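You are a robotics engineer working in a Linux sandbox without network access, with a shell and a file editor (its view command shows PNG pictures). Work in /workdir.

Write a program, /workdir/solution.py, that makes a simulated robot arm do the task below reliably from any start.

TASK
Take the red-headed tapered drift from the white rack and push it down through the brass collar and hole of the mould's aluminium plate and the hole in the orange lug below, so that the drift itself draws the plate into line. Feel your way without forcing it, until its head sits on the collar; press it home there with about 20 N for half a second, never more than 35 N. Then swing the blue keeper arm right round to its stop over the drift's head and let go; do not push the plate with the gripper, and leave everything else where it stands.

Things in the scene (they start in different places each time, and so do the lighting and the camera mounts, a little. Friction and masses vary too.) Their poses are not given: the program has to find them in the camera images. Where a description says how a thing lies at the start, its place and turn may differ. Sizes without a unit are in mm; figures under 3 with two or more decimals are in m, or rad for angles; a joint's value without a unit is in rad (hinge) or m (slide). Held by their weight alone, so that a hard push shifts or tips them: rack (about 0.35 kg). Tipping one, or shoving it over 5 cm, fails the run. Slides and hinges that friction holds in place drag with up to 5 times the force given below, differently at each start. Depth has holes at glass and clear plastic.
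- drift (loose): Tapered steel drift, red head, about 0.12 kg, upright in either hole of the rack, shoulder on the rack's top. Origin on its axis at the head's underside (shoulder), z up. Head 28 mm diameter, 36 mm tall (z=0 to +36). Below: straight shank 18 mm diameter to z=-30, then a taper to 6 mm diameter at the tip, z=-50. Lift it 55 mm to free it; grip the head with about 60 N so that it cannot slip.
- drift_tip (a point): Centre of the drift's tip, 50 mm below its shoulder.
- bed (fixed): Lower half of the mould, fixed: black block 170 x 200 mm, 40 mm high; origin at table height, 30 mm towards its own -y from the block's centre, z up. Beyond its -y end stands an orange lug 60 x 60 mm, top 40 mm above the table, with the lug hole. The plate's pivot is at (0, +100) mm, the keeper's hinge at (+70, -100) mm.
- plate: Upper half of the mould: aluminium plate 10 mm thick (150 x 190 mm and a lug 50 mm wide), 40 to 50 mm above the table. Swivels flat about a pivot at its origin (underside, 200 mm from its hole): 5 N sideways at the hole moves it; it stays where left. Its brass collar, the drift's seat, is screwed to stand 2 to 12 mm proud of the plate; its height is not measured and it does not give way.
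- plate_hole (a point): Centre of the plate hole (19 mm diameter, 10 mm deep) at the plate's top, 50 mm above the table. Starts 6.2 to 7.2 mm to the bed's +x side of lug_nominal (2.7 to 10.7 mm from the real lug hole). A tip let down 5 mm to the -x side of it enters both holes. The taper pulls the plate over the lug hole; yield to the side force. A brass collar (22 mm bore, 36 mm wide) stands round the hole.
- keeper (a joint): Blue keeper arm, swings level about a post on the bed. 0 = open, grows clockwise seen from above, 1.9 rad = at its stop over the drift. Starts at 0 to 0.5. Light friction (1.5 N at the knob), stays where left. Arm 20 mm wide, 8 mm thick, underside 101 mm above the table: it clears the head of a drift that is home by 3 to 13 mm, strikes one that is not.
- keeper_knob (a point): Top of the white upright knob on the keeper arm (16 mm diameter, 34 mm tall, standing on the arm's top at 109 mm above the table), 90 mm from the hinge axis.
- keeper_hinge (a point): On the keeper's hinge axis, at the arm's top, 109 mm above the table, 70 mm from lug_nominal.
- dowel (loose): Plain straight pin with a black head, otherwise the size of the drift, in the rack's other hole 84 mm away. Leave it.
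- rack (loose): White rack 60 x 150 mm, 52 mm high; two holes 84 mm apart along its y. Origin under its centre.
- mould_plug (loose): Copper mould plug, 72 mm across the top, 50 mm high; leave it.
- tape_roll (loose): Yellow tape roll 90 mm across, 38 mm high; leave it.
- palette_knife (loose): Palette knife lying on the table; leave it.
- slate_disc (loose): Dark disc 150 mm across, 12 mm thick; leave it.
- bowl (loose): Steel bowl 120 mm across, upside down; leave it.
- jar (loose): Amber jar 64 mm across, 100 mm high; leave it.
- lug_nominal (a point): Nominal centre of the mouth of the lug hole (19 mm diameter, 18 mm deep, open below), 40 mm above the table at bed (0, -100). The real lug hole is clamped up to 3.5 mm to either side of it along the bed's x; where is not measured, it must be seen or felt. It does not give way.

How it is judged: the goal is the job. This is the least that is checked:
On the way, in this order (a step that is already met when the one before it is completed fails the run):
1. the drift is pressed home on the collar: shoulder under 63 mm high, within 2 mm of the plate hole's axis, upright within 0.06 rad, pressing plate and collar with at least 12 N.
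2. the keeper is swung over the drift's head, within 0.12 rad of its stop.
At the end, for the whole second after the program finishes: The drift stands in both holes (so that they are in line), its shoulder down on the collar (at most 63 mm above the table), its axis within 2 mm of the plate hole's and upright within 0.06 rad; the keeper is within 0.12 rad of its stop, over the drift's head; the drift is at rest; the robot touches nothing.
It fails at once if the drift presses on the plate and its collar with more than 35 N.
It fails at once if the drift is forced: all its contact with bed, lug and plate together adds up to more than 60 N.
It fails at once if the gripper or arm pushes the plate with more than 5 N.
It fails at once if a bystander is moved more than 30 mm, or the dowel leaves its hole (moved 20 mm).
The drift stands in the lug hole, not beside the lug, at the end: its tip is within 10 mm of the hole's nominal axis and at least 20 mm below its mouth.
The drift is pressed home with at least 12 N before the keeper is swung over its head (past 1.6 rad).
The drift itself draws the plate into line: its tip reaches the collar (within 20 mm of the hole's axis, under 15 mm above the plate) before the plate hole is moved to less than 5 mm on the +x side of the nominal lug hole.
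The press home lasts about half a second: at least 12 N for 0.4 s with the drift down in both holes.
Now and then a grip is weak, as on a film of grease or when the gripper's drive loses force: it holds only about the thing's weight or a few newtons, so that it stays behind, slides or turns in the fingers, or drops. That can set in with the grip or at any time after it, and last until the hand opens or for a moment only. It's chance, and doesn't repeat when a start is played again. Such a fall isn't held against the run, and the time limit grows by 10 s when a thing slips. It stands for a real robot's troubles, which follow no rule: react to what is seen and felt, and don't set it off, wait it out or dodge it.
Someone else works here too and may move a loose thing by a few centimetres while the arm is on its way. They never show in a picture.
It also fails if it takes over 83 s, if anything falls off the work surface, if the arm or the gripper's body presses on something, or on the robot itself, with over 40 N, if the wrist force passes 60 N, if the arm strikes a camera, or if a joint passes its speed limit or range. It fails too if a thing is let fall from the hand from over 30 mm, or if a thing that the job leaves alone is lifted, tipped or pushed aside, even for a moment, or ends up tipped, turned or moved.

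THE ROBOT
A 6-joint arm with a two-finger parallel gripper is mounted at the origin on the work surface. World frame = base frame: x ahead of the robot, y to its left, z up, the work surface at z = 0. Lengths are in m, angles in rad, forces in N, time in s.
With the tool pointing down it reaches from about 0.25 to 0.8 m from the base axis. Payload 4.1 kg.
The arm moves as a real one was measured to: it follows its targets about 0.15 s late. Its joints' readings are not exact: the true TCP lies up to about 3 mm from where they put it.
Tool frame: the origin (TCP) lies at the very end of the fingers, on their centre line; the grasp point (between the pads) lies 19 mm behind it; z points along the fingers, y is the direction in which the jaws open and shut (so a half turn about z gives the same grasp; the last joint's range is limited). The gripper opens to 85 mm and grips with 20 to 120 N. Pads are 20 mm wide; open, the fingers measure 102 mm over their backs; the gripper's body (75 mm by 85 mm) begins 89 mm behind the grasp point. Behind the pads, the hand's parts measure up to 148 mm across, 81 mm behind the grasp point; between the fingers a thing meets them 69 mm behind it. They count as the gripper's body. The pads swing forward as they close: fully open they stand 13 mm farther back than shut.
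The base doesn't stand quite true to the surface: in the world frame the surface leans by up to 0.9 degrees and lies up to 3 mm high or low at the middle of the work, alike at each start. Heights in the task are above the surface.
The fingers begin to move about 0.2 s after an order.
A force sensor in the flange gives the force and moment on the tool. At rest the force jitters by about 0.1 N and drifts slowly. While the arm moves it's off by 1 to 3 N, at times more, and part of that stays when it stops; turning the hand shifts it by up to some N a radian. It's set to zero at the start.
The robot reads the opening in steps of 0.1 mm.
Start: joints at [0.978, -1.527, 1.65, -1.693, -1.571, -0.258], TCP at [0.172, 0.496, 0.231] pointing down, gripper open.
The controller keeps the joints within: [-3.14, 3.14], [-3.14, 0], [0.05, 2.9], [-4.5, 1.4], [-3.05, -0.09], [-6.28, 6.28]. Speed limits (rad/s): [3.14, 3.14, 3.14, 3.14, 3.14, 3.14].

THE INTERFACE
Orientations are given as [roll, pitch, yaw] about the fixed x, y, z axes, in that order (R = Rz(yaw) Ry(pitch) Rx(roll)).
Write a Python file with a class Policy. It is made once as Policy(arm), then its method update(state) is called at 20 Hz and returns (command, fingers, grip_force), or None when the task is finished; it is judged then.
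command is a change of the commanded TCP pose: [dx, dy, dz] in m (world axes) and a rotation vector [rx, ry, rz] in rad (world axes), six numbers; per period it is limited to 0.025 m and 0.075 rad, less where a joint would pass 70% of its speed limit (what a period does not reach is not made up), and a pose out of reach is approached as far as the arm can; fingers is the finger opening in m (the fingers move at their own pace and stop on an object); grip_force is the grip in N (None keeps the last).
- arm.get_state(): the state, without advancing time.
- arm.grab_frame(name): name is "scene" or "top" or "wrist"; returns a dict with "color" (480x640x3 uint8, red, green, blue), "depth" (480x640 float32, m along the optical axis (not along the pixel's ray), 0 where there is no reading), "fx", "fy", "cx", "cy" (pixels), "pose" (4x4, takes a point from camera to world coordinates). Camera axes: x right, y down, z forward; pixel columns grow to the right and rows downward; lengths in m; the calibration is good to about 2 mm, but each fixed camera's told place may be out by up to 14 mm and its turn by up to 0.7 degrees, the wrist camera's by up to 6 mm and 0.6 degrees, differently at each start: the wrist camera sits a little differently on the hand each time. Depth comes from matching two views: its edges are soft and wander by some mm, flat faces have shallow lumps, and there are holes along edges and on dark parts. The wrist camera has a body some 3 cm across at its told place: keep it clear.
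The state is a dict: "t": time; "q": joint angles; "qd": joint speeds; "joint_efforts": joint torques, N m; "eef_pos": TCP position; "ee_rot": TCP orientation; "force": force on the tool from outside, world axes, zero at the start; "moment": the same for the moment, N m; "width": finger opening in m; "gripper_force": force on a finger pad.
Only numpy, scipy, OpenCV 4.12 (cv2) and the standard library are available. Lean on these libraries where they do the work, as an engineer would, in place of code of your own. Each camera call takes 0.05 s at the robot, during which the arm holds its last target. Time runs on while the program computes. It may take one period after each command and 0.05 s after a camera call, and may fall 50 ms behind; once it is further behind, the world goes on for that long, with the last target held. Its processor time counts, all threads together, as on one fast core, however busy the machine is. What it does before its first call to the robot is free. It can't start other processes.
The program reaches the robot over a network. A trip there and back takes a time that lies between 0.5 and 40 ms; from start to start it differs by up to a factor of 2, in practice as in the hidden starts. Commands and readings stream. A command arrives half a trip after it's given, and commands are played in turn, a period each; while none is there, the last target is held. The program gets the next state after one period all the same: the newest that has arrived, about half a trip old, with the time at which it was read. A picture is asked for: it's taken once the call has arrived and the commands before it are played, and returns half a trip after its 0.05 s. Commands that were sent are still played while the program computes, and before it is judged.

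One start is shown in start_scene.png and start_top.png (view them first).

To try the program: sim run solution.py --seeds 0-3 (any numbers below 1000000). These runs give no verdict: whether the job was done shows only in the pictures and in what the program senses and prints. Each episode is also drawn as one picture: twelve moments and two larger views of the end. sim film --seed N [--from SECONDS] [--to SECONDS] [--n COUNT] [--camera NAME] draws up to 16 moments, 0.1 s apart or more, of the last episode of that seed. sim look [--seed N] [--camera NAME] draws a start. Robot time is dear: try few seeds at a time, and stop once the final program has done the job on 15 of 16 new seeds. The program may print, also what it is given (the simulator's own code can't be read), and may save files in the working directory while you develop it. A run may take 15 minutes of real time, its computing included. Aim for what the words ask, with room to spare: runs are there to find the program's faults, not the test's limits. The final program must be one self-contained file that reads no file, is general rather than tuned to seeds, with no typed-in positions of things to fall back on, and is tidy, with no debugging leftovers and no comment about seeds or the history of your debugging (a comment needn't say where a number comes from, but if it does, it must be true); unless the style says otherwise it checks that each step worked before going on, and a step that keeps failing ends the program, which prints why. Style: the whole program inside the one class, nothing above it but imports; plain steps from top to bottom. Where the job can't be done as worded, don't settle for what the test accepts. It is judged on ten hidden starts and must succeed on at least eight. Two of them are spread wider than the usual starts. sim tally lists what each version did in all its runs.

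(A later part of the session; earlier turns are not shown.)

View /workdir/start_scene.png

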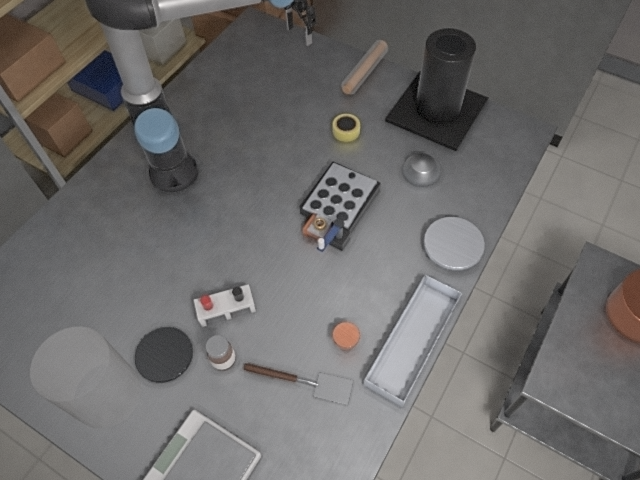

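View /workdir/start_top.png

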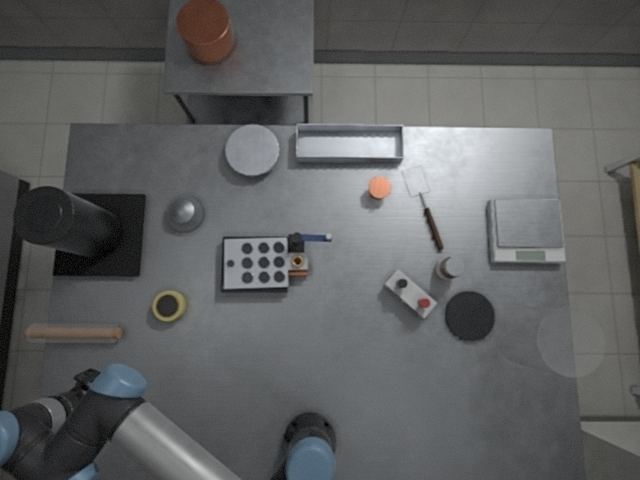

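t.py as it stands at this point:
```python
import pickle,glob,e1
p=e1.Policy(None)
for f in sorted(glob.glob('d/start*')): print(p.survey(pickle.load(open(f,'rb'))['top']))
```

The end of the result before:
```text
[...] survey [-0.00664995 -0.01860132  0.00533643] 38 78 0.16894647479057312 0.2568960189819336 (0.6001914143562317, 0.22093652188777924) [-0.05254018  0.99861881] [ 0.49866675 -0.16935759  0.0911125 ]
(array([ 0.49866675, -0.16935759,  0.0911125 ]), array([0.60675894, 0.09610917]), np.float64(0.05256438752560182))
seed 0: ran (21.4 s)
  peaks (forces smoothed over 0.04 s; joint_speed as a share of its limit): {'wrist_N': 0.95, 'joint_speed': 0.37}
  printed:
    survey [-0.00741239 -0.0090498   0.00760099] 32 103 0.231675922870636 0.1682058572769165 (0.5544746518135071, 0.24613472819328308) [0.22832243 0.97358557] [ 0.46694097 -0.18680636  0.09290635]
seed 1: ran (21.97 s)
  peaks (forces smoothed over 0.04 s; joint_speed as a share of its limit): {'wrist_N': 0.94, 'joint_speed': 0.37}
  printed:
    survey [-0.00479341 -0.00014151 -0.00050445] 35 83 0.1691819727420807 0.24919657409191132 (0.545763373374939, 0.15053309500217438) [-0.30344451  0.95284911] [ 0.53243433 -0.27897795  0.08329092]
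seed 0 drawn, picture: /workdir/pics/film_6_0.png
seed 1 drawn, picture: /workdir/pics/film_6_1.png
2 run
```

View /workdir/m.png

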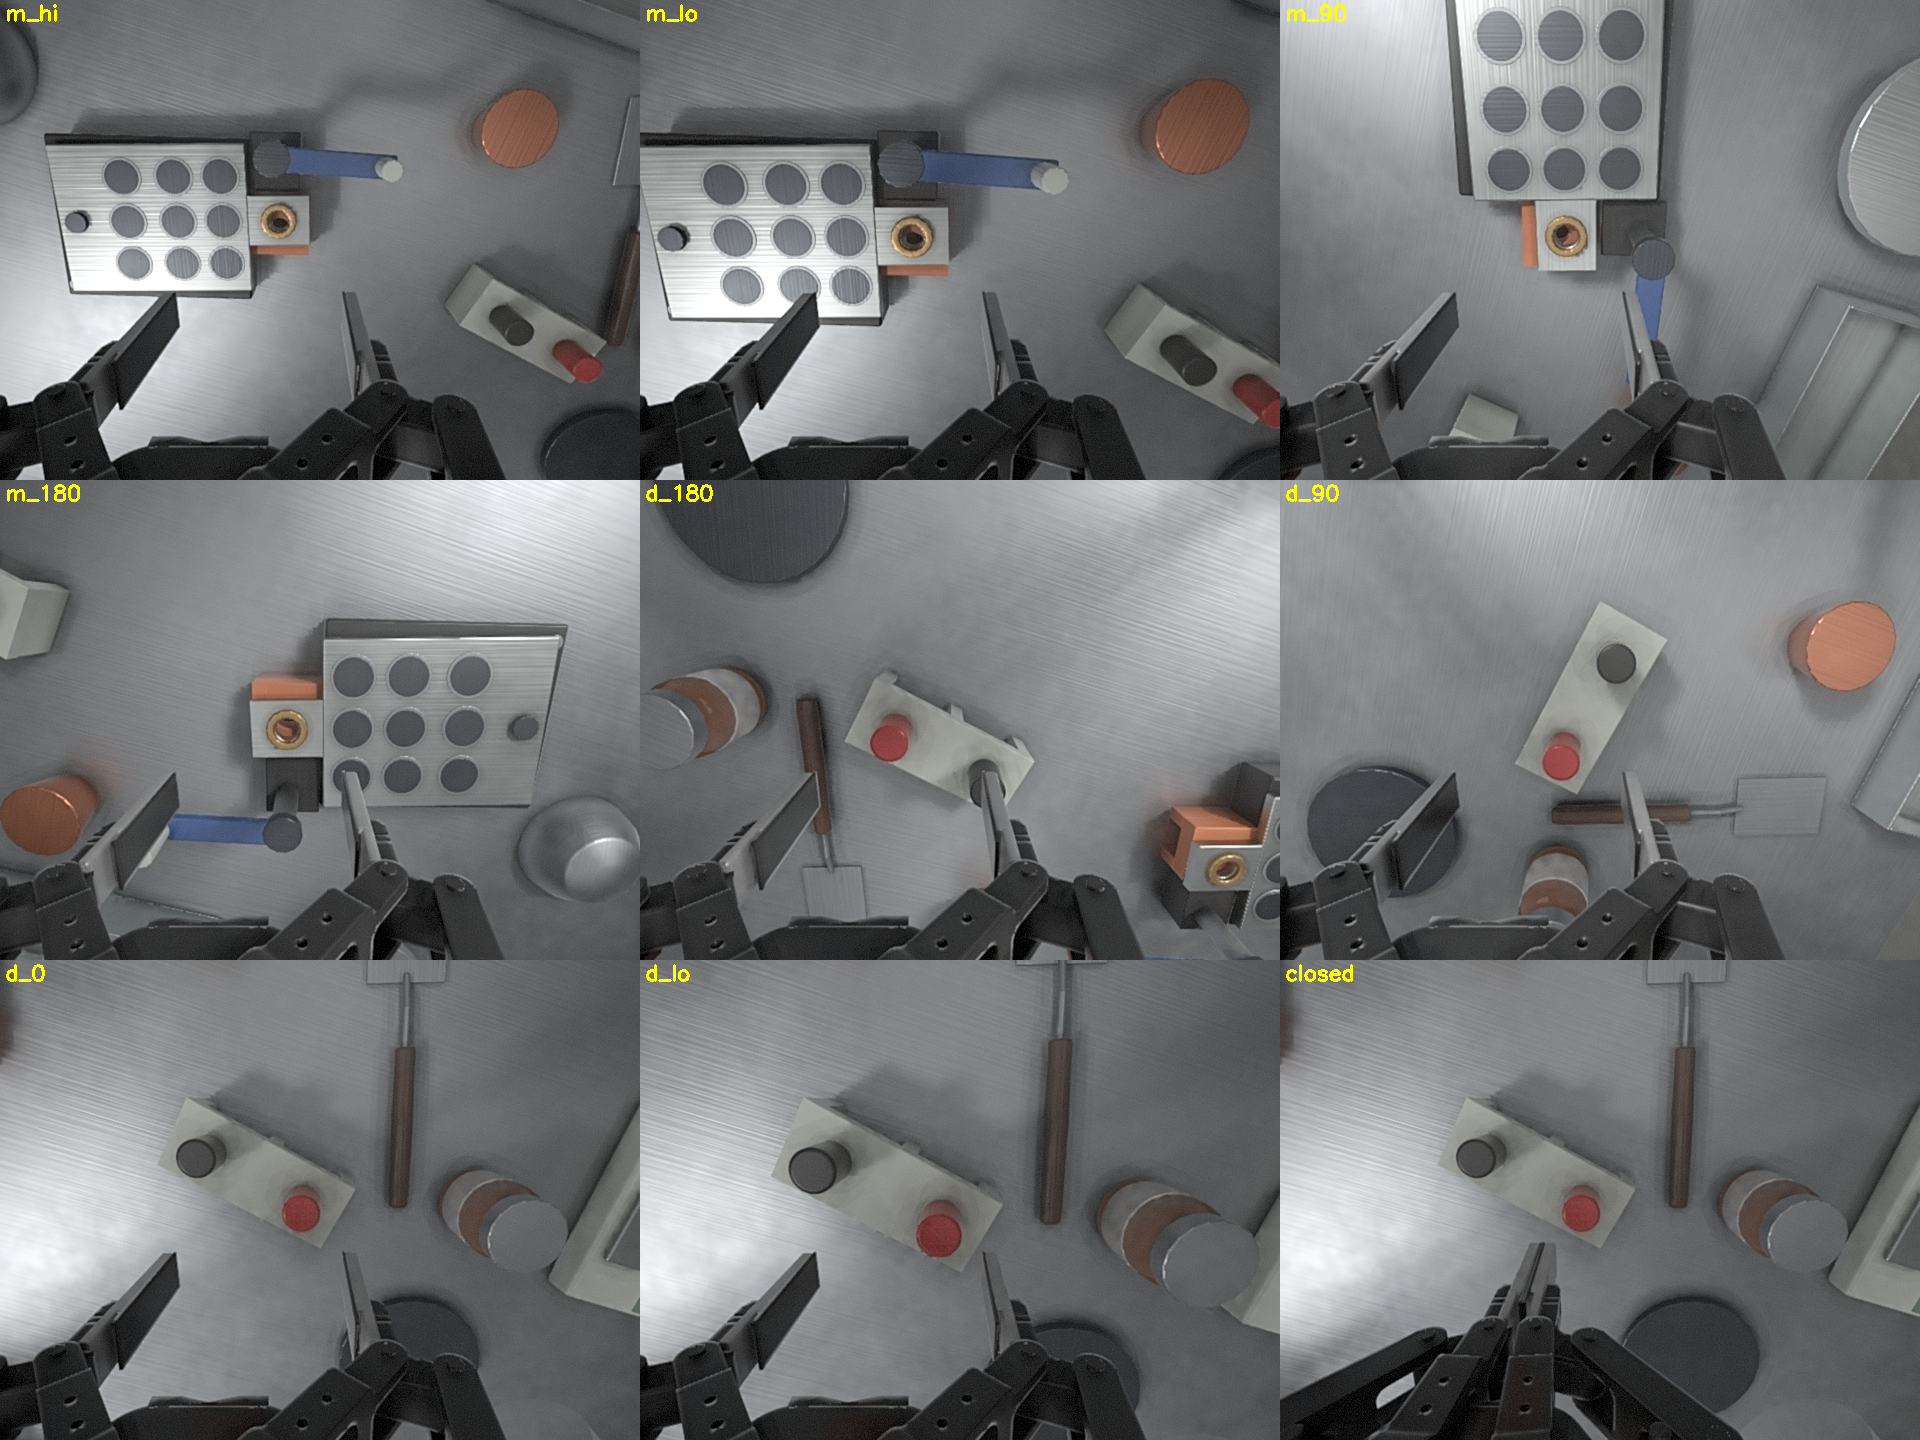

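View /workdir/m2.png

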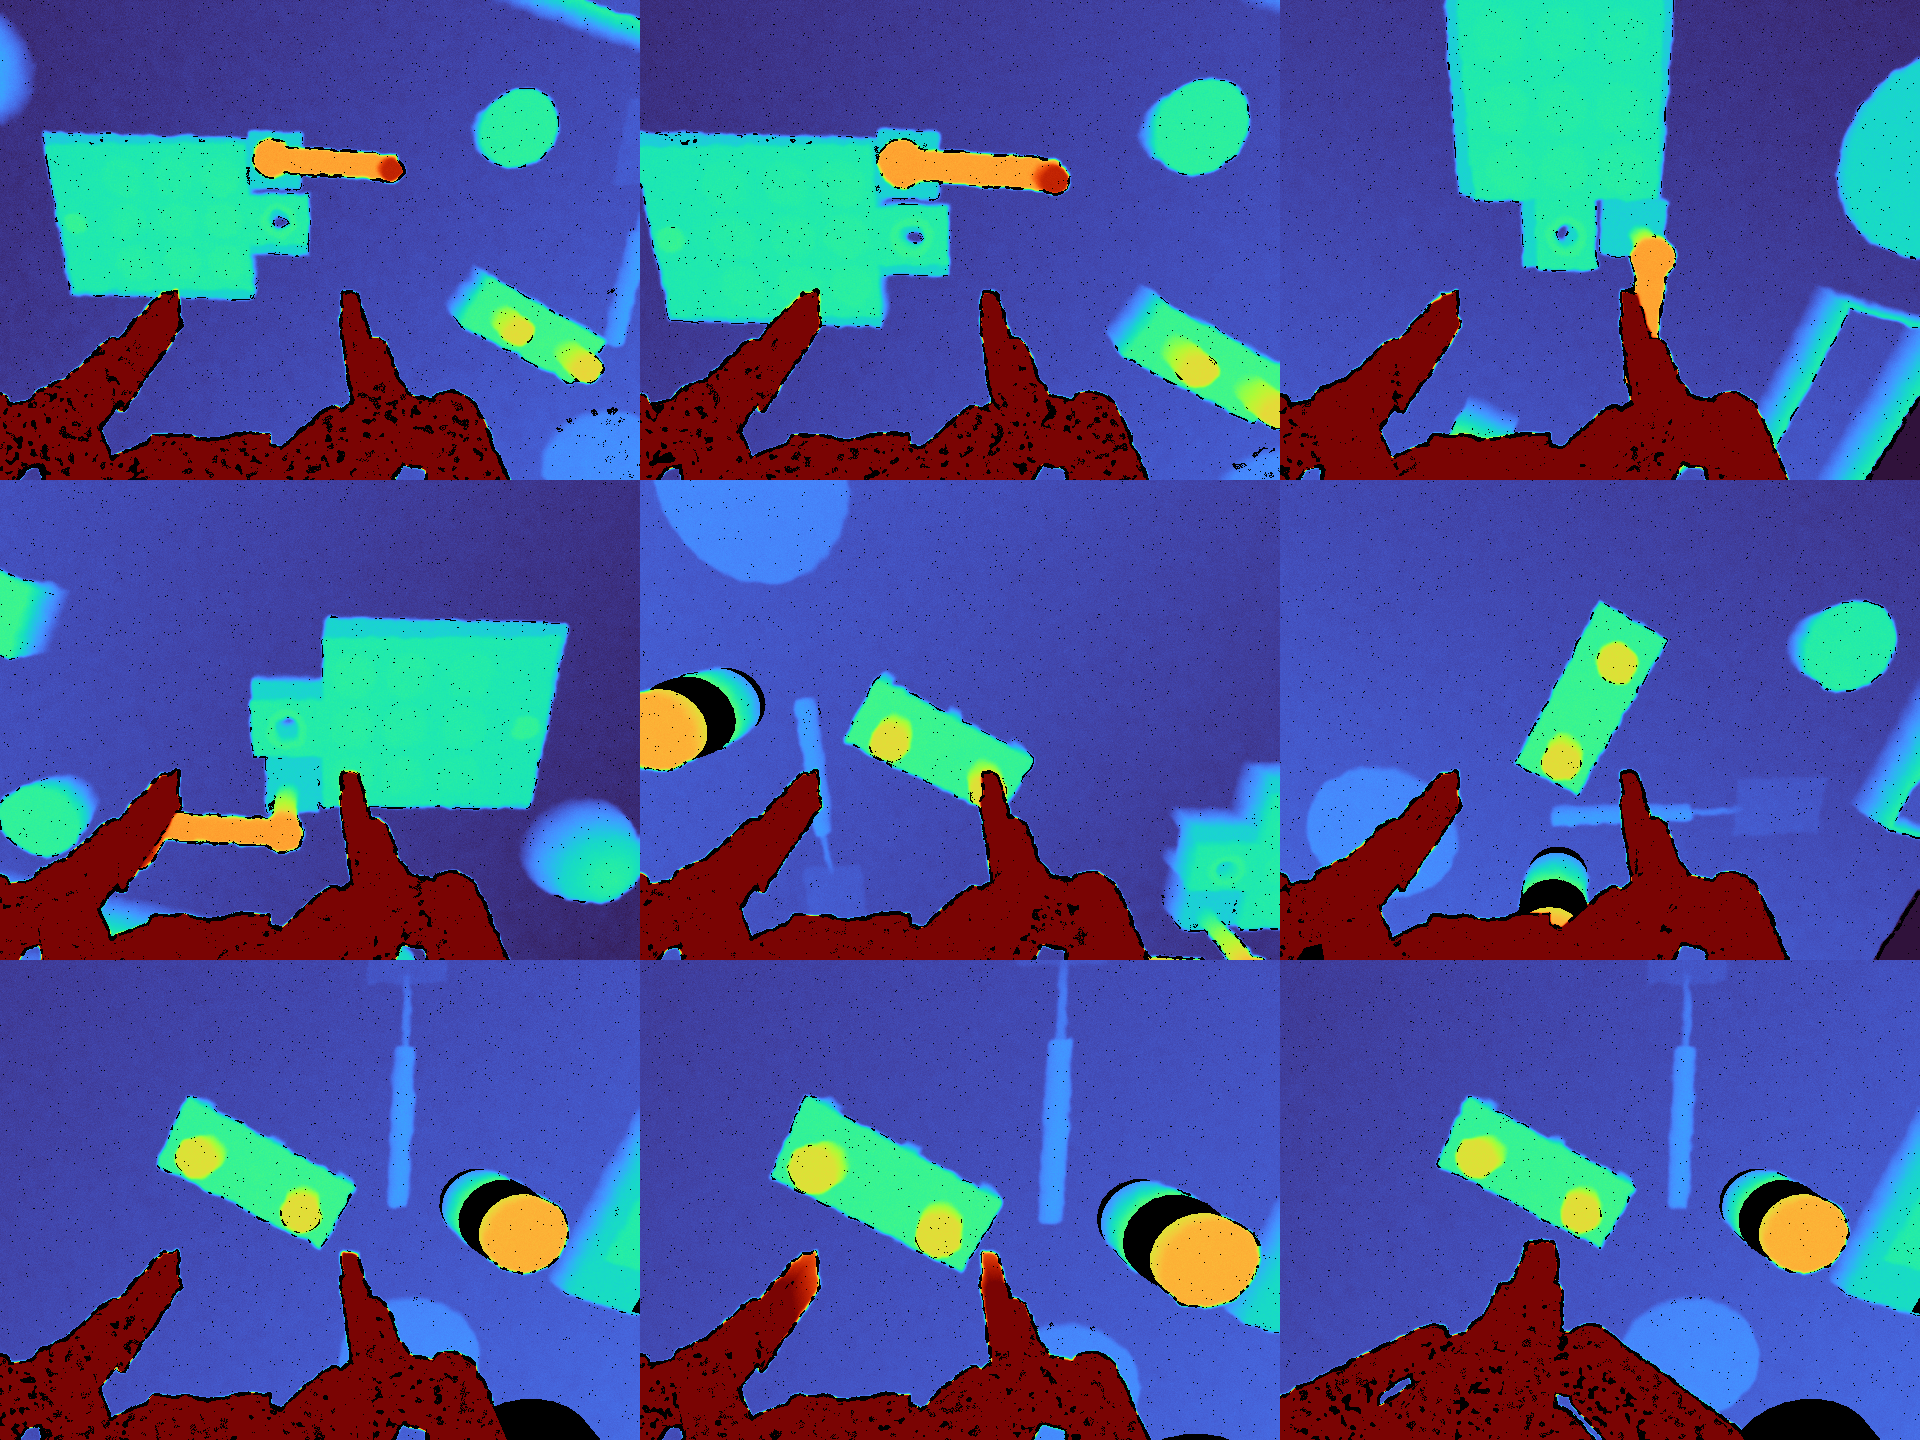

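```bash
cd /workdir; cat > t.py <<'E'
import cv2,numpy as np,pickle,glob,e1,sys
from scipy.spatial.transform import Rotation as Rot
np.set_printoptions(precision=2,suppress=True,linewidth=150)
p=e1.Policy(None)
rows=[]
for fn in sorted(glob.glob('d/x_*')):
  fr,log=pickle.load(open(fn,'rb'));row=[];row2=[]
  for f in fr:
    P=p.cloud(f);ok=f['depth']>0
    T=P[ok&(abs(P[...,2])<.02)][::10]
    A=np.c_[T[:,:2]-f['st']['eef_pos'][:2],np.ones(len(T))];keep=np.ones(len(T),bool)
    for tol in (.008,.004,.003,.002):
        c=np.linalg.lstsq(A[keep],T[keep,2],rcond=None)[0];keep=abs(A@c-T[:,2])<tol
    H=P[...,2]-(P[...,:2]-f['st']['eef_pos'][:2])@c[:2]-c[2]
    h,s,v=cv2.split(cv2.cvtColor(f['color'],cv2.COLOR_RGB2HSV))
    print(f['tag'],c*1000,np.std((A@c-T[:,2])[keep])*1000,'plate',np.median(H[ok&(abs(H-.051)<.005)])*1000,end=' ')
    if f['tag'][0]=='m':
        m=ok&(h>12)&(h<30)&(s>70)&(H>.045)&(H<.07)&(np.linalg.norm(P[...,:2]-f['st']['eef_pos'][:2],axis=-1)<.05)
        vv,uu=np.nonzero(m);u,v=int(uu.mean()),int(vv.mean())
        print('collar',np.median(P[m],0)*1000,np.median(H[m])*1000)
        row.append(cv2.resize(f['color'][v-40:v+40,u-40:u+40,::-1],None,fx=5,fy=5,interpolation=cv2.INTER_CUBIC))
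        row2.append(cv2.resize(cv2.applyColorMap(np.clip((H[v-40:v+40,u-40:u+40]-.035)/.03*255,0,255).astype(np.uint8),cv2.COLORMAP_TURBO),None,fx=5,fy=5,interpolation=0))
    else:
        m=ok&((h<5)|(h>170))&(s>110)&(H>.084)
        print('head',np.mean(P[m],0)*1000,np.median(H[m])*1000)
  rows+=[np.hstack(row),np.hstack(row2)]
  for f in (fr[0],fr[-1]):
    R=Rot.from_euler('xyz',f['st']['ee_rot']).as_matrix()
    Q=((p.cloud(f)-f['st']['eef_pos'])@R)[(f['depth']>0)]*1000
    Q=Q[(Q[:,2]<15)&(Q[:,2]>-45)&(abs(Q[:,0])<20)]
    for sg in (1,-1):
        q=Q[Q[:,1]*sg>0];print('finger',len(q),np.percentile(q[:,2],[90,97,99,99.7]),np.percentile(q[:,0],[5,50,95]),np.percentile(q[:,1],[5,50,95]))
  e=np.array([np.r_[l[0]['t'],(l[0]['eef_pos']-l[1])*1000,l[0]['force']] for l in log]);print(e[::12])
cv2.imwrite('m.png',np.vstack(rows))
E
python3 t.py
```

View /workdir/m.png

```text
m_hi [-2.51 -5.47  4.1 ] 0.7978028464283649 plate 50.145746704579096 collar [523.96 133.78  57.63] 53.592967496855316
m_lo [-2.65 -5.48  3.62] 0.7492380298408208 plate 50.06999628683298 collar [524.75 132.94  57.14] 53.57770654852382
m_90 [ -9.11 -14.46   3.58] 0.7441468693152725 plate 50.298927852958485 collar [524.95 132.98  57.29] 53.8653746528438
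m_180 [ -0.26 -20.92   3.62] 0.7520483221057216 plate 50.09284159721365 collar [525.72 135.8   57.19] 53.799995947137745
d_180 [ -2.82 -20.97   6.63] 0.7492538064585113 plate 51.44475402647555 head [ 464.6  -187.26   95.89] 87.23709147949398
d_90 [-11.44 -14.6    6.61] 0.7560540488084297 plate 50.68342222805378 head [ 463.73 -189.45   97.26] 87.14839416865183
d_0 [-5.07 -5.5   6.61] 0.7436645320850738 plate 51.52749899372227 head [ 463.62 -189.67  112.11] 87.36441138149402
d_lo [-5.11 -5.54  6.24] 0.7090999206765513 plate 51.5181549313994 head [ 463.6  -190.98  105.43] 87.24455090464565
closed [-5.   -5.54  6.59] 0.7433129343830707 plate 51.556025704581025 head [ 464.96 -190.61  132.33] 87.49119220240009
finger 673 [-17.15  -3.07   9.08  14.17] [-13.08   6.54   9.21] [43.99 46.07 56.62]
finger 1258 [-18.58  -7.     4.13  11.13] [-12.41   2.18   8.81] [-53.12 -40.5  -39.7 ]
finger 816 [-9.23 -2.    6.31 11.85] [-1.86  8.37  9.13] [0.51 5.27 9.08]
finger 432 [-7.48  2.31  7.33 10.82] [-6.36  8.21  9.03] [-13.33  -2.74  -0.29]
[[  0.     0.     0.     0.     0.     0.     0.  ]
 [  0.66 -18.44  19.54   0.61  -0.48   0.91   0.04]
 [  1.26 -30.95  33.36   1.04   2.04  -0.65  -0.1 ]
 [  1.86 -29.91  32.4    1.01   5.43  -4.58  -0.4 ]
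 [  2.46 -15.12  16.22   0.51   5.38  -6.24  -0.57]
 [  3.06  -0.06   0.06  -0.01   5.36  -6.79  -0.32]
 [  3.73   0.31   0.    26.12   4.59  -7.24   0.68]
 [  4.33  -0.01   0.01   0.04   5.48  -6.98  -0.06]
 [  4.99  -0.01   0.01  -0.01   5.92  -6.64   0.45]
 [  5.59  -0.01   0.02  -0.     3.41  -2.46   0.69]
 [  6.19  -0.01   0.     0.     0.84  -0.73   0.34]
 [  6.79  -0.01  -0.    -0.    -0.85   0.47   0.3 ]
 [  7.46   0.     0.01   0.01  -1.03   0.46   0.37]
 [  8.06  -0.     0.01  -0.    -3.49   0.09  -0.06]
 [  8.66   0.     0.     0.    -7.26  -4.11  -0.33]
 [  9.26  -0.     0.01   0.    -8.22  -5.91   0.66]
 [  9.93   0.17   0.9    0.    -7.69  -6.12   0.16]
 [ 10.53   8.26  41.56   0.04  -7.98  -5.69   0.51]
 [ 11.12   7.67  37.49   0.02  -8.58  -6.28   0.13]
 [ 11.72   0.09   0.48  -0.02  -7.88  -5.79   0.17]
 [ 12.39  -0.01   0.    -0.01  -8.13  -5.28  -0.17]
 [ 12.99   0.01   0.     0.01  -7.21  -3.37   0.07]
 [ 13.59   0.     0.01   0.    -3.45   0.11  -0.55]
 [ 14.19  -0.     0.01   0.    -0.88   0.42   0.07]
 [ 14.85   0.     0.01  -0.    -0.76   0.28   0.08]
 [ 15.45   0.    -0.     0.01   1.29   0.93   0.35]
 [ 16.05   0.    -0.01   0.01   4.21  -2.79  -0.04]
 [ 16.65  -0.01   0.    -0.     5.46  -5.84   0.03]
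 [ 17.25  -0.     0.01  -0.     5.14  -6.63   0.04]
 [ 17.92   0.08  -0.05  13.65   5.67  -6.32   0.07]
 [ 18.52  -0.    -0.     0.01   5.48  -7.3    0.3 ]
 [ 19.18   0.2   -0.14  -2.38   4.75  -7.13   0.28]
 [ 19.78  -0.01   0.02  -0.01   5.76  -6.78  -0.45]]
m_hi [ -5.53 -13.33   1.05] 0.8091634351754035 plate 50.50564288973337 collar [584.59  42.07  54.02] 53.101256662932535
m_lo [ -5.54 -13.33   0.99] 0.749753084845623 plate 50.54074354722134 collar [585.96  42.44  54.23] 53.396880739407074
m_90 [ -0.58 -18.49   1.03] 0.8127941804444498 plate 50.65619014119646 collar [583.69  37.33  54.17] 53.21731428633648
m_180 [  2.03 -13.67   0.93] 0.7643258260060307 plate 50.40172178597511 collar [589.27  35.4   54.01] 53.133964998446054
d_180 [  0.2  -13.46   4.08] 0.7568901418001827 plate 51.343245416441896 head [ 543.47 -299.83   94.57] 87.89060274492476
d_90 [ -3.85 -17.21   4.07] 0.7612111541855647 plate 51.160161539887994 head [ 537.86 -297.66   93.14] 87.7978387267089
d_0 [ -7.56 -13.2    4.14] 0.7484758078408263 plate 51.86173737826036 head [ 539.68 -291.55   95.95] 87.89173177921155
d_lo [ -7.57 -13.16   4.09] 0.7135582942771119 plate 51.88467066970913 head [ 540.22 -291.35   94.48] 87.86562439248856
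closed [ -7.54 -13.15   4.14] 0.7573356063654336 plate 51.859508720535935 head [ 539.79 -291.01  102.93] 87.88182460212512
finger 588 [-14.69  -3.12  12.23  13.58] [-11.94   8.06   9.7 ] [38.32 40.79 48.73]
finger 1433 [-16.14  -4.96   7.84  11.51] [-11.67   1.16   8.51] [-59.61 -46.87 -46.13]
finger 542 [-8.05  0.52  5.1   8.97] [-8.89  7.44  9.56] [0.31 2.86 7.81]
finger 935 [-6.38  2.81  8.   10.06] [-2.1   8.63  9.33] [-17.85  -5.87  -0.58]
[[  0.     0.     0.     0.     0.     0.     0.  ]
 [  0.66 -15.16  17.25   0.42  -0.18   0.78  -0.49]
 [  1.26 -27.42  31.7    0.82  -1.09   0.9   -0.24]
 [  1.86 -30.85  35.92   0.87  -2.34   0.29   2.3 ]
 [  2.46 -25.38  29.42   0.81  -3.37  -0.72  -0.2 ]
 [  3.06 -10.8   12.33   0.29  -3.93  -1.05  -0.26]
 [  3.66  -0.01   0.02  -0.    -4.07  -0.15  -0.32]
 [  4.33   0.28  -0.04  24.86  -3.92  -0.64   0.5 ]
 [  4.92  -0.01   0.01   0.03  -3.96  -0.41   0.58]
 [  5.59   0.     0.    -0.    -3.34  -0.27   0.2 ]
 [  6.19   0.    -0.01   0.    -0.76   0.42   0.31]
 [  6.79  -0.     0.    -0.01   1.31   1.66  -0.17]
 [  7.39  -0.01  -0.    -0.01   1.43   2.22   0.51]
 [  8.06  -0.     0.    -0.01   1.17   3.3    0.76]
 [  8.66   0.    -0.     0.01   1.29   4.8   -0.  ]
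 [  9.26  -0.01  -0.    -0.01   0.31   7.64   0.71]
 [  9.86  -0.    -0.01   0.    -1.46   8.01   0.41]
 [ 10.53   0.57   3.4    0.01  -1.78   8.09   0.25]
 [ 11.12   7.56  43.21   0.06  -1.03   8.91  -0.28]
 [ 11.72   6.17  34.73  -0.01  -1.62   7.21   0.33]
 [ 12.32   0.02   0.23  -0.03  -1.11   8.54   0.17]
 [ 12.99  -0.01   0.    -0.01  -0.69   8.03   0.31]
 [ 13.59   0.    -0.01  -0.01   0.45   6.69  -0.22]
 [ 14.19   0.01  -0.     0.01   2.88   4.36   1.19]
 [ 14.79   0.    -0.    -0.     2.08   2.67   0.05]
 [ 15.46   0.01  -0.     0.     1.71   2.78   0.15]
 [ 16.06   0.01   0.01  -0.01   1.2    0.85  -0.74]
 [ 16.66   0.     0.     0.01  -1.3   -0.37   0.08]
 [ 17.26  -0.     0.    -0.    -3.8   -0.87  -0.29]
 [ 17.86   0.    -0.01   0.02  -3.72   0.12  -0.07]
 [ 18.52  -0.03   0.02   8.31  -4.22  -0.36   0.32]
 [ 19.19   0.01   0.    -1.54  -3.55  -0.75   0.36]
 [ 19.79   0.12  -0.11  -1.16  -3.61  -0.97  -0.48]
 [ 20.39   0.01  -0.     0.01  -3.67  -0.84  -0.28]]
```

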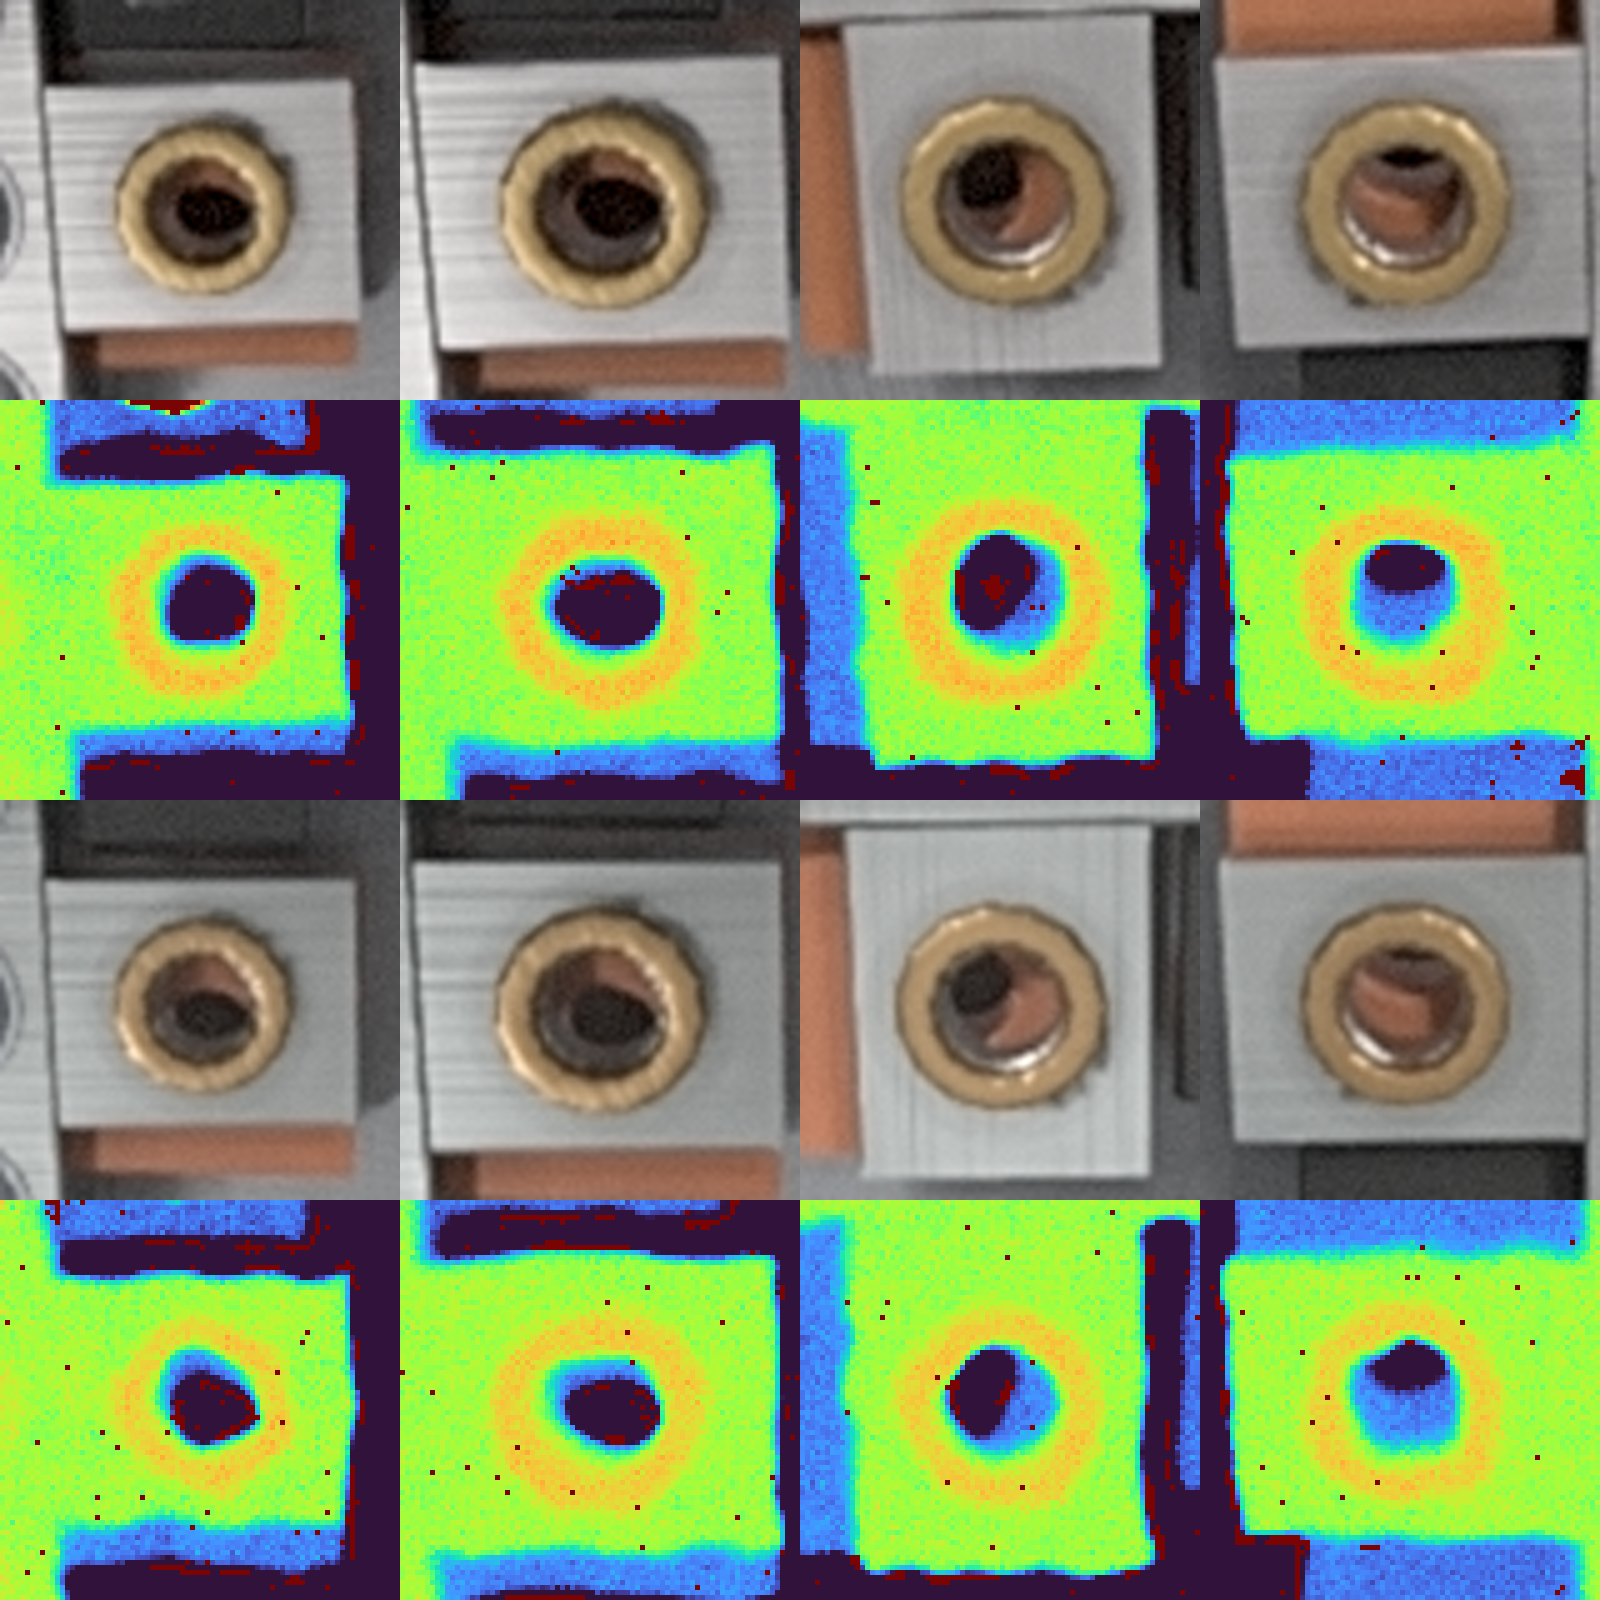

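```bash
cd /workdir; cat > solution.py <<'E'
import cv2
import numpy as np
from scipy.optimize import least_squares
from scipy.spatial.transform import Rotation
from types import SimpleNamespace


class Policy:
    DT = 0.05
    HEAD_R, HEAD_H, SHANK = 0.014, 0.036, 0.050
    RACK_TOP, PLATE_TOP, LUG_TOP = 0.052, 0.050, 0.040
    GRIP_ABOVE = 0.011

    class Failure(Exception):
        pass

    def __init__(self, arm):
        cv2.setNumThreads(1)
        self.arm = arm
        self.pos = self.rot = None
        self.fingers, self.grip = 0.085, 60.0
        self.up = np.array([0.0, 0.0, 1.0])
        self.mount_fix, self.depth_scale = np.eye(4), 1.0
        self.steps = self.job()

    def update(self, state):
        self.state = state
        if self.pos is None:
            self.pos = np.array(state["eef_pos"])
            self.rot = Rotation.from_euler("xyz", state["ee_rot"])
        pos, rot = self.pos.copy(), self.rot
        try:
            next(self.steps)
        except StopIteration:
            return None
        except self.Failure as why:
            print("Stopped:", why)
            return None
        return np.r_[self.pos - pos, (self.rot * rot.inv()).as_rotvec()], self.fingers, self.grip

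    def job(self):
        head, hole, yaw = self.survey()
        yield from self.measure_mould(hole, yaw)
        yield from self.pick(head)
        yield from self.carry()
        yield from self.insert()
        yield from self.release()
        yield from self.swing_keeper()

    def survey(self):
        v = self.look("top")
        reach = np.linalg.norm(v.points[..., :2], axis=-1)
        near = v.ok & (reach > 0.25) & (reach < 0.85) & (v.points[..., 0] > 0.1)
        red = self.largest(near & v.red & (v.height > 0.062) & (v.height < 0.11), 8, "the drift")
        blue = self.largest(near & v.blue & (v.height > 0.08) & (v.height < 0.13), 15, "the keeper")
        slab = self.morph(near & (v.height > 0.03) & (v.height < 0.07), cv2.MORPH_CLOSE, 3)
        slab = self.largest(self.morph(slab, cv2.MORPH_OPEN, 31), 1500, "the mould") & v.ok
        centre, along = self.long_axis(v.points[slab])
        if (np.median(v.points[blue], 0)[:2] - centre) @ along > 0:
            along = -along
        hole = np.r_[centre - 0.125 * along, np.median(v.points[slab][:, 2])]
        return np.median(v.points[red], 0), hole, np.arctan2(-along[0], along[1])

    def measure_mould(self, hole, yaw):
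        views, collars = [], []
        for turn, above in ((0, 0.20), (np.pi / 2, 0.12), (np.pi, 0.12)):
            yield from self.move(hole + above * self.up, self.pointing_down(yaw + turn))
            yield from self.settle()
            views.append(self.look())
            hole, proud = self.find_collar(views[-1], hole)
            collars.append(hole)
            print('collar', hole, proud)
        self.calibrate(views, collars)
        views = [self.unpack(v.frame) for v in views]
        found = [self.find_collar(v, hole) for v in views]
        print('cal', found)
        self.collar = np.mean([c for c, _ in found], 0)
        self.proud = np.mean([h for _, h in found])
        self.up = self.bed_up = np.mean([v.up for v in views], 0)
        v = views[0]
        top = v.ok & (abs(v.height - self.PLATE_TOP) < 0.005) & (self.distance(v, self.collar) < 0.25)
        top = self.largest(self.morph(self.morph(top, cv2.MORPH_CLOSE, 5), cv2.MORPH_OPEN, 71), 5000, "the plate") & top
        centre, along = self.long_axis(v.points[top])
        along *= np.sign(along @ (centre - self.collar[:2]))
        self.yaw = np.arctan2(-along[0], along[1]) - 0.0067 / 0.2
        self.bed = self.pointing_down(self.yaw).as_matrix() * [1, -1, -1]
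        self.hinge = self.collar + self.bed @ [0.070 - 0.0067, 0, 0.109 - self.PLATE_TOP - self.proud]
        print('yaw', yaw, self.yaw, 'knob', self.keeper_angle(v))

    def calibrate(self, views, collars):
        def to_camera(v, points):
            return (points - v.pose[:3, 3]) @ v.pose[:3, :3]

        def mount(p):
            fix = np.eye(4)
            fix[:3, :3] = Rotation.from_rotvec(p[0:2] @ across).as_matrix()
            fix[:3, 3] = p[2:4] @ across
            return fix

        def misfit(p):
            out = []
            for v, table, collar in zip(views, tables, seen):
                pose = v.pose @ mount(p)
                world = np.vstack([collar, table]) * p[4] @ pose[:3, :3].T + pose[:3, 3]
                out += [5 * (world[0, :2] - p[5:7]), world[1:, 2] - world[1:, :2] @ p[7:9] - p[9]]
            return np.concatenate(out)

        across = views[0].pose[:2, :3]
        tables = [to_camera(v, v.table[::len(v.table) // 500]) for v in views]
        seen = [to_camera(v, c) for v, c in zip(views, collars)]
        fit = least_squares(misfit, np.r_[0, 0, 0, 0, 1, collars[0][:2], 0, 0, 0], method="lm")
        self.mount_fix, self.depth_scale = mount(fit.x), fit.x[4]
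        print('fit', fit.x)

    def pick(self, head):
        self.fingers = 0.055
        rot = self.pointing_down(self.yaw + np.pi / 2)
        yield from self.move(head + 0.09 * self.up, rot)
        yield from self.settle()
        v = self.look()
        head = self.find_head(v, head, 0.08)
        self.up = v.up
        rot = self.pointing_down(self.yaw + np.pi / 2)
        yield from self.move(head + 0.015 * self.up, rot)
        yield from self.settle()
        head2 = self.find_head(self.look(), head, 0.08)
        print('head', head, head2)
        head = head2
        yield from self.move(head + (self.GRIP_ABOVE - self.HEAD_H) * self.up, speed=0.08)
        yield from self.settle()
        print('inhand pre', self.head_in_hand())
        self.fingers = 0.0
        yield from self.wait(1.0)
        print('inhand', self.head_in_hand(), self.state['width'], self.state['force'])
        yield from self.move(self.pos + 0.07 * self.up, speed=0.12)
        yield from self.settle()
        self.held = self.head_in_hand()
        print('inhand up', self.held)

    def carry(self):
        self.up = self.bed_up
        rot = self.pointing_down(self.yaw + np.pi / 2)
        high = self.collar + 0.16 * self.up
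        yield from self.move(np.r_[self.pos[:2], high[2]])
        yield from self.move(high, rot)
        yield from self.move(self.collar + 0.072 * self.up + self.bed @ [-0.005, 0, 0])
        yield from self.settle()
        self.held = self.head_in_hand()
        print('inhand over', self.held)
        tip = self.held + [0, 0, self.HEAD_H + self.SHANK]
        self.tip = self.rot.apply(tip)
        yield from self.move(self.collar + self.bed @ [-0.005, 0, 0.004] - self.tip)
        yield from self.settle()

    def insert(self):
        zero = yield from self.tare()
        pressed = 0
        seat = -self.SHANK
        lug = self.LUG_TOP - self.PLATE_TOP - self.proud
        for i in range(500):
            force = (self.state["force"] - zero) @ self.bed
            tip = (self.state["eef_pos"] + self.tip - self.collar) @ self.bed
            cmd = (self.pos + self.tip - self.collar) @ self.bed
            self.trace.append(np.r_[self.state['t'], cmd * 1000, tip * 1000, force, self.state['width']*1000])
            speed = 0.002 if tip[2] < seat + 0.003 else 0.006
            down = np.clip(speed * (20 - force[2]) / 20, -speed, speed)
            side = 0.0003 * (force[:2] - np.clip(force[:2], -1.5, 1.5))
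            if tip[2] > lug - 0.003:
                side[0] = 0
            self.pos = self.pos + self.bed @ np.r_[side, -down] * self.DT
            pressed = pressed + 1 if force[2] > 17 and tip[2] < seat + 0.003 else 0
            if pressed > 12 or tip[2] < seat - 0.004:
                break
            yield
        print('inhand seat', self.head_in_hand(), 'lug', lug)

    def release(self):
        yield from self.move(self.pos + 0.0005 * self.up)
        self.fingers = 0.042
        yield from self.wait(0.7)
        yield from self.move(self.pos + 0.11 * self.up)
        yield from self.settle()
        v = self.look()
        print('home', (self.find_head(v, self.collar, 0.03) - self.collar) @ self.bed)

    def swing_keeper(self):
        def pose(angle, above):
            heading = np.pi + 1.9 - angle
            arm = [0.09 * np.cos(heading), 0.09 * np.sin(heading), above]
            return self.hinge + self.bed @ arm, self.pointing_down(self.yaw + 1.9 - angle)
        yield from self.move(*pose(0.25, 0.09))
        yield from self.settle()
        angle = self.keeper_angle(self.look())
        yield from self.move(*pose(angle, 0.05))
        yield from self.move(*pose(angle, 0.012), speed=0.1)
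        self.fingers = 0.020
        yield from self.wait(0.7)
        zero = yield from self.tare()
        while angle < 1.96:
            angle += (0.6 if angle < 1.75 else 0.08) * self.DT
            self.pos, self.rot = pose(angle, 0.012)
            f = self.rot.inv().apply(self.state['force'] - zero)
            self.trace2.append(np.r_[self.state['t'], angle, f])
            if abs(f[1]) > 18: break
            yield
        self.fingers = 0.045
        yield from self.wait(0.6)
        yield from self.move(self.pos + 0.07 * self.up)
        yield from self.settle()
        print('keeper', self.keeper_angle(self.look()))

    # Seeing

    def look(self, name="wrist"):
        return self.unpack(self.arm.grab_frame(name), name == "wrist")

    def unpack(self, frame, wrist=True):
        v = SimpleNamespace(frame=frame, pose=frame["pose"] @ self.mount_fix if wrist else frame["pose"])
        depth = frame["depth"] * np.float32(self.depth_scale if wrist else 1)
        rows, cols = np.indices(depth.shape, np.float32)
        rays = cv2.merge([(cols - np.float32(frame["cx"])) / np.float32(frame["fx"]),
                          (rows - np.float32(frame["cy"])) / np.float32(frame["fy"]), np.ones_like(rows)])
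        v.rays = cv2.transform(rays, v.pose[:3, :3])
        v.points = cv2.transform(rays * depth[..., None], v.pose[:3])
        v.ok = depth > 0
        sample = v.points[::6, ::6][v.ok[::6, ::6]].astype(float)
        sample = sample[(abs(sample[:, 2]) < 0.04) & (np.hypot(sample[:, 0], sample[:, 1]) < 0.9)]
        terms = np.c_[sample[:, :2], np.ones(len(sample))]
        plane = [0, 0, np.median(sample[:, 2])]
        for band in (0.012, 0.006, 0.004, 0.002):
            flat = abs(terms @ plane - sample[:, 2]) < band * (1 if wrist else 2)
            plane = np.linalg.lstsq(terms[flat], sample[flat, 2], rcond=None)[0]
        v.table = sample[flat]
        v.up = np.r_[-plane[:2], 1] / np.linalg.norm(np.r_[plane[:2], 1])
        v.level = plane[2] * v.up[2]
        v.height = v.points @ v.up.astype(np.float32) - np.float32(v.level)
        hue, sat, val = cv2.split(cv2.cvtColor(cv2.GaussianBlur(frame["color"], (3, 3), 0), cv2.COLOR_RGB2HSV))
        v.red = ((hue < 5) | (hue > 170)) & (sat > 100) & (val > 30)
        v.blue = (hue > 100) & (hue < 125) & (sat > 90) & (val > 30)
        v.brass = (hue > 11) & (hue < 32) & (sat > 55) & (val > 40)
        return v

    def find_collar(self, v, guess):
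        ring = v.brass & v.ok & (v.height > 0.047) & (v.height < 0.068) & (self.distance(v, guess) < 0.06)
        ring = self.largest(self.morph(ring, cv2.MORPH_CLOSE, 3), 150, "the collar")
        top = np.percentile(v.height[ring & v.ok], 60)
        around = self.distance(v, np.mean(v.points[ring & v.ok], 0))
        plate = v.ok & (around > 0.021) & (around < 0.05) & (abs(v.height - self.PLATE_TOP) < 0.004)
        outline = v.brass & self.morph(ring, cv2.MORPH_DILATE, 5)
        return self.fit_rim(v, outline, top, 0.018), top - np.median(v.height[plate])

    def find_head(self, v, guess, within):
        red = self.largest(v.red & v.ok & (self.distance(v, guess) < within), 150, "the drift")
        heights = v.height[red]
        top = np.median(heights[heights > np.percentile(heights, 90) - 0.003])
        outline = v.red & self.morph(red, cv2.MORPH_DILATE, 9)
        return self.fit_rim(v, outline, top, self.HEAD_R)

    def head_in_hand(self):
        head = self.find_head(self.look(), self.state["eef_pos"], 0.03)
        return self.rot.inv().apply(head - self.state["eef_pos"])

    def keeper_angle(self, v):
        knob = v.ok & (abs(v.height - 0.143) < 0.006) & (abs(self.distance(v, self.hinge) - 0.09) < 0.02)
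        knob = self.largest(self.morph(knob, cv2.MORPH_OPEN, 5), 60, "the keeper's knob")
        x, y, z = (v.points[knob].mean(0) - self.hinge) @ self.bed
        print('knob r', np.hypot(x, y), z)
        return 1.9 - np.arctan2(-y, -x)

    def fit_rim(self, v, mask, height, radius):
        contours = cv2.findContours(mask.astype(np.uint8), cv2.RETR_EXTERNAL, cv2.CHAIN_APPROX_NONE)[0]
        cols, rows = max(contours, key=cv2.contourArea)[:, 0].T
        eye, rays = v.pose[:3, 3], v.rays[rows, cols].astype(float)
        edge = eye + rays * ((height + v.level - eye @ v.up) / (rays @ v.up))[:, None]
        away = edge.mean(0)[:2] - eye[:2]
        away /= np.linalg.norm(away)
        far = edge[edge[:, :2] @ away > np.max(edge[:, :2] @ away) - 1.15 * radius]
        start = far[:, :2].mean(0) - 0.6 * radius * away
        radius -= 0.5 * np.linalg.norm(edge[0] - eye) / v.frame["fx"]
        fit = least_squares(lambda c: np.linalg.norm(far[:, :2] - c, axis=1) - radius, start,
                            loss="cauchy", f_scale=0.0005, x_scale=0.001, gtol=1e-14)
        print('   rim', np.round(np.percentile(fit.fun, [10, 50, 90]) * 1000, 2))
        return np.r_[fit.x, (height + v.level - fit.x @ v.up[:2]) / v.up[2]]

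    def largest(self, mask, least, what):
        count, labels, stats, _ = cv2.connectedComponentsWithStats(mask.astype(np.uint8))
        if count < 2 or stats[1:, cv2.CC_STAT_AREA].max() < least:
            raise self.Failure(f"cannot see {what}")
        return labels == 1 + np.argmax(stats[1:, cv2.CC_STAT_AREA])

    @staticmethod
    def morph(mask, operation, size):
        kernel = cv2.getStructuringElement(cv2.MORPH_ELLIPSE, (size, size))
        return cv2.morphologyEx(mask.astype(np.uint8), operation, kernel) > 0

    @staticmethod
    def distance(v, point):
        return cv2.magnitude(v.points[..., 0] - np.float32(point[0]), v.points[..., 1] - np.float32(point[1]))

    @staticmethod
    def long_axis(points):
        centre, (a, b), degrees = cv2.minAreaRect(points[:, :2].astype(np.float32))
        angle = np.radians(degrees + (90 if b > a else 0))
        return np.array(centre), np.array([np.cos(angle), np.sin(angle)])

    # Moving

    def pointing_down(self, yaw):
        return Rotation.from_rotvec(np.cross([0, 0, 1], self.up)) * Rotation.from_euler("xyz", [np.pi, 0, yaw])

    def move(self, pos, rot=None, speed=0.4):
        start, start_rot = self.pos, self.rot
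        turn = np.zeros(3) if rot is None else (rot * start_rot.inv()).as_rotvec()
        way = np.linalg.norm(pos - start)
        seconds = max(1.5 * way / speed, 1.5 * np.linalg.norm(turn) / 1.4, np.sqrt(6 * way / 1.5), self.DT)
        for s in np.linspace(0, 1, int(np.ceil(seconds / self.DT)) + 1)[1:]:
            s = s * s * (3 - 2 * s)
            self.pos, self.rot = start + s * (pos - start), Rotation.from_rotvec(s * turn) * start_rot
            yield

    def wait(self, seconds):
        for _ in range(round(seconds / self.DT)):
            yield

    def settle(self):
        for _ in range(20):
            yield
            if np.linalg.norm(self.state["eef_pos"] - self.pos) < 0.0003 and np.abs(self.state["qd"]).max() < 0.01:
                return

    def tare(self):
        readings = []
        for _ in range(5):
            yield
            readings.append(self.state["force"])
        return np.mean(readings, 0)
E
cat > wrap.txt <<'E'

import pickle, time
np.set_printoptions(precision=4, suppress=True, linewidth=170)
Base = Policy
class Policy(Base):
    def __init__(self, arm):
        self.trace=[]; self.trace2=[]; self.log=[]; self.fr=[]
        outer=self
        class A:
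            def grab_frame(s,n):
                f=arm.grab_frame(n); outer.fr.append(dict(f,tag='%s %.1f'%(n,outer.state['t']),st=outer.state)); return f
            def get_state(s): return arm.get_state()
        super().__init__(A())
    def update(self, st):
        try: r=super().update(st)
        except Exception:
            import traceback; print(traceback.format_exc()); r=None
        self.log.append((st,self.pos.copy(),self.rot.as_rotvec()))
        if r is None:
            n=f'd/r_{time.time_ns()}.pkl'; print(n)
            pickle.dump(dict(fr=self.fr,log=self.log,trace=self.trace,trace2=self.trace2,v={k:v for k,v in vars(self).items() if isinstance(v,(np.ndarray,float))}),open(n,'wb'))
        return r
E
cat solution.py wrap.txt > dev.py; sim run dev.py --seeds 2
```

```text
seed 2: ran (43.64 s, 0.07 s of it while the program computed)
  peaks (forces smoothed over 0.04 s; joint_speed as a share of its limit): {'wrist_N': 20.84, 'joint_speed': 0.43}
  printed:
       rim [-0.43  0.18  0.84]
    collar [ 0.4605 -0.0555  0.0538] 0.004698176
       rim [-0.58 -0.19  0.31]
    collar [ 0.466  -0.0567  0.0543] 0.004950974
       rim [-0.3   0.12  0.42]
    collar [ 0.4678 -0.0525  0.0544] 0.005138047
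    fit [ 0.0057 -0.0017  0.0027 -0.0003  0.9983  0.4644 -0.0536 -0.0031 -0.0132  0.0005]
       rim [-0.41  0.19  0.81]
       rim [-0.61 -0.18  0.32]
       rim [-0.31  0.12  0.42]
    cal [(array([ 0.4642, -0.0536,  0.0546]), np.float32(0.0046868436)), (array([ 0.4647, -0.0533,  0.0549]), np.float32(0.0049375854)), (array([ 0.4644, -0.0539,  0.0549]), np.float32(0.005120922))]
    knob r 0.08895175804051882 0.03284362987761144
    yaw -0.15761612648108608 -0.20640413587674053 knob 0.15559365327846164
       rim [-0.94 -0.23  0.26]
       rim [-0.57 -0.14  0.19]
    head [ 0.5501 -0.2609  0.0898] [ 0.5501 -0.2607  0.0898]
       rim [-0.45 -0.09  0.18]
    inhand pre [ 0.0002  0.0001 -0.0248]
       rim [-1.17  0.2   4.58]
    inhand [ 0.0002 -0.0017 -0.0248] 0.024104000000000004 [-0.6026  0.4941  5.4927]
       rim [-1.46  0.39  5.69]
    inhand up [ 0.0002 -0.0021 -0.0251]
       rim [-1.08  0.39  5.73]
    inhand over [ 0.0004 -0.0015 -0.0249]
       rim [-1.13  0.22  5.43]
    inhand seat [ 0.0003 -0.0015 -0.0248] lug -0.014915116
       rim [-0.94 -0.18  0.23]
    home [-0.008   0.0002  0.0367]
    knob r 0.0877530334153855 0.03250192596207753
    knob r 0.08832831859081157 0.03288865068713954
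    keeper 1.8946565742614394
    d/r_1799219076403852803.pkl
seed 2 drawn, picture: /workdir/pics/film_7_2.png
1 run
```

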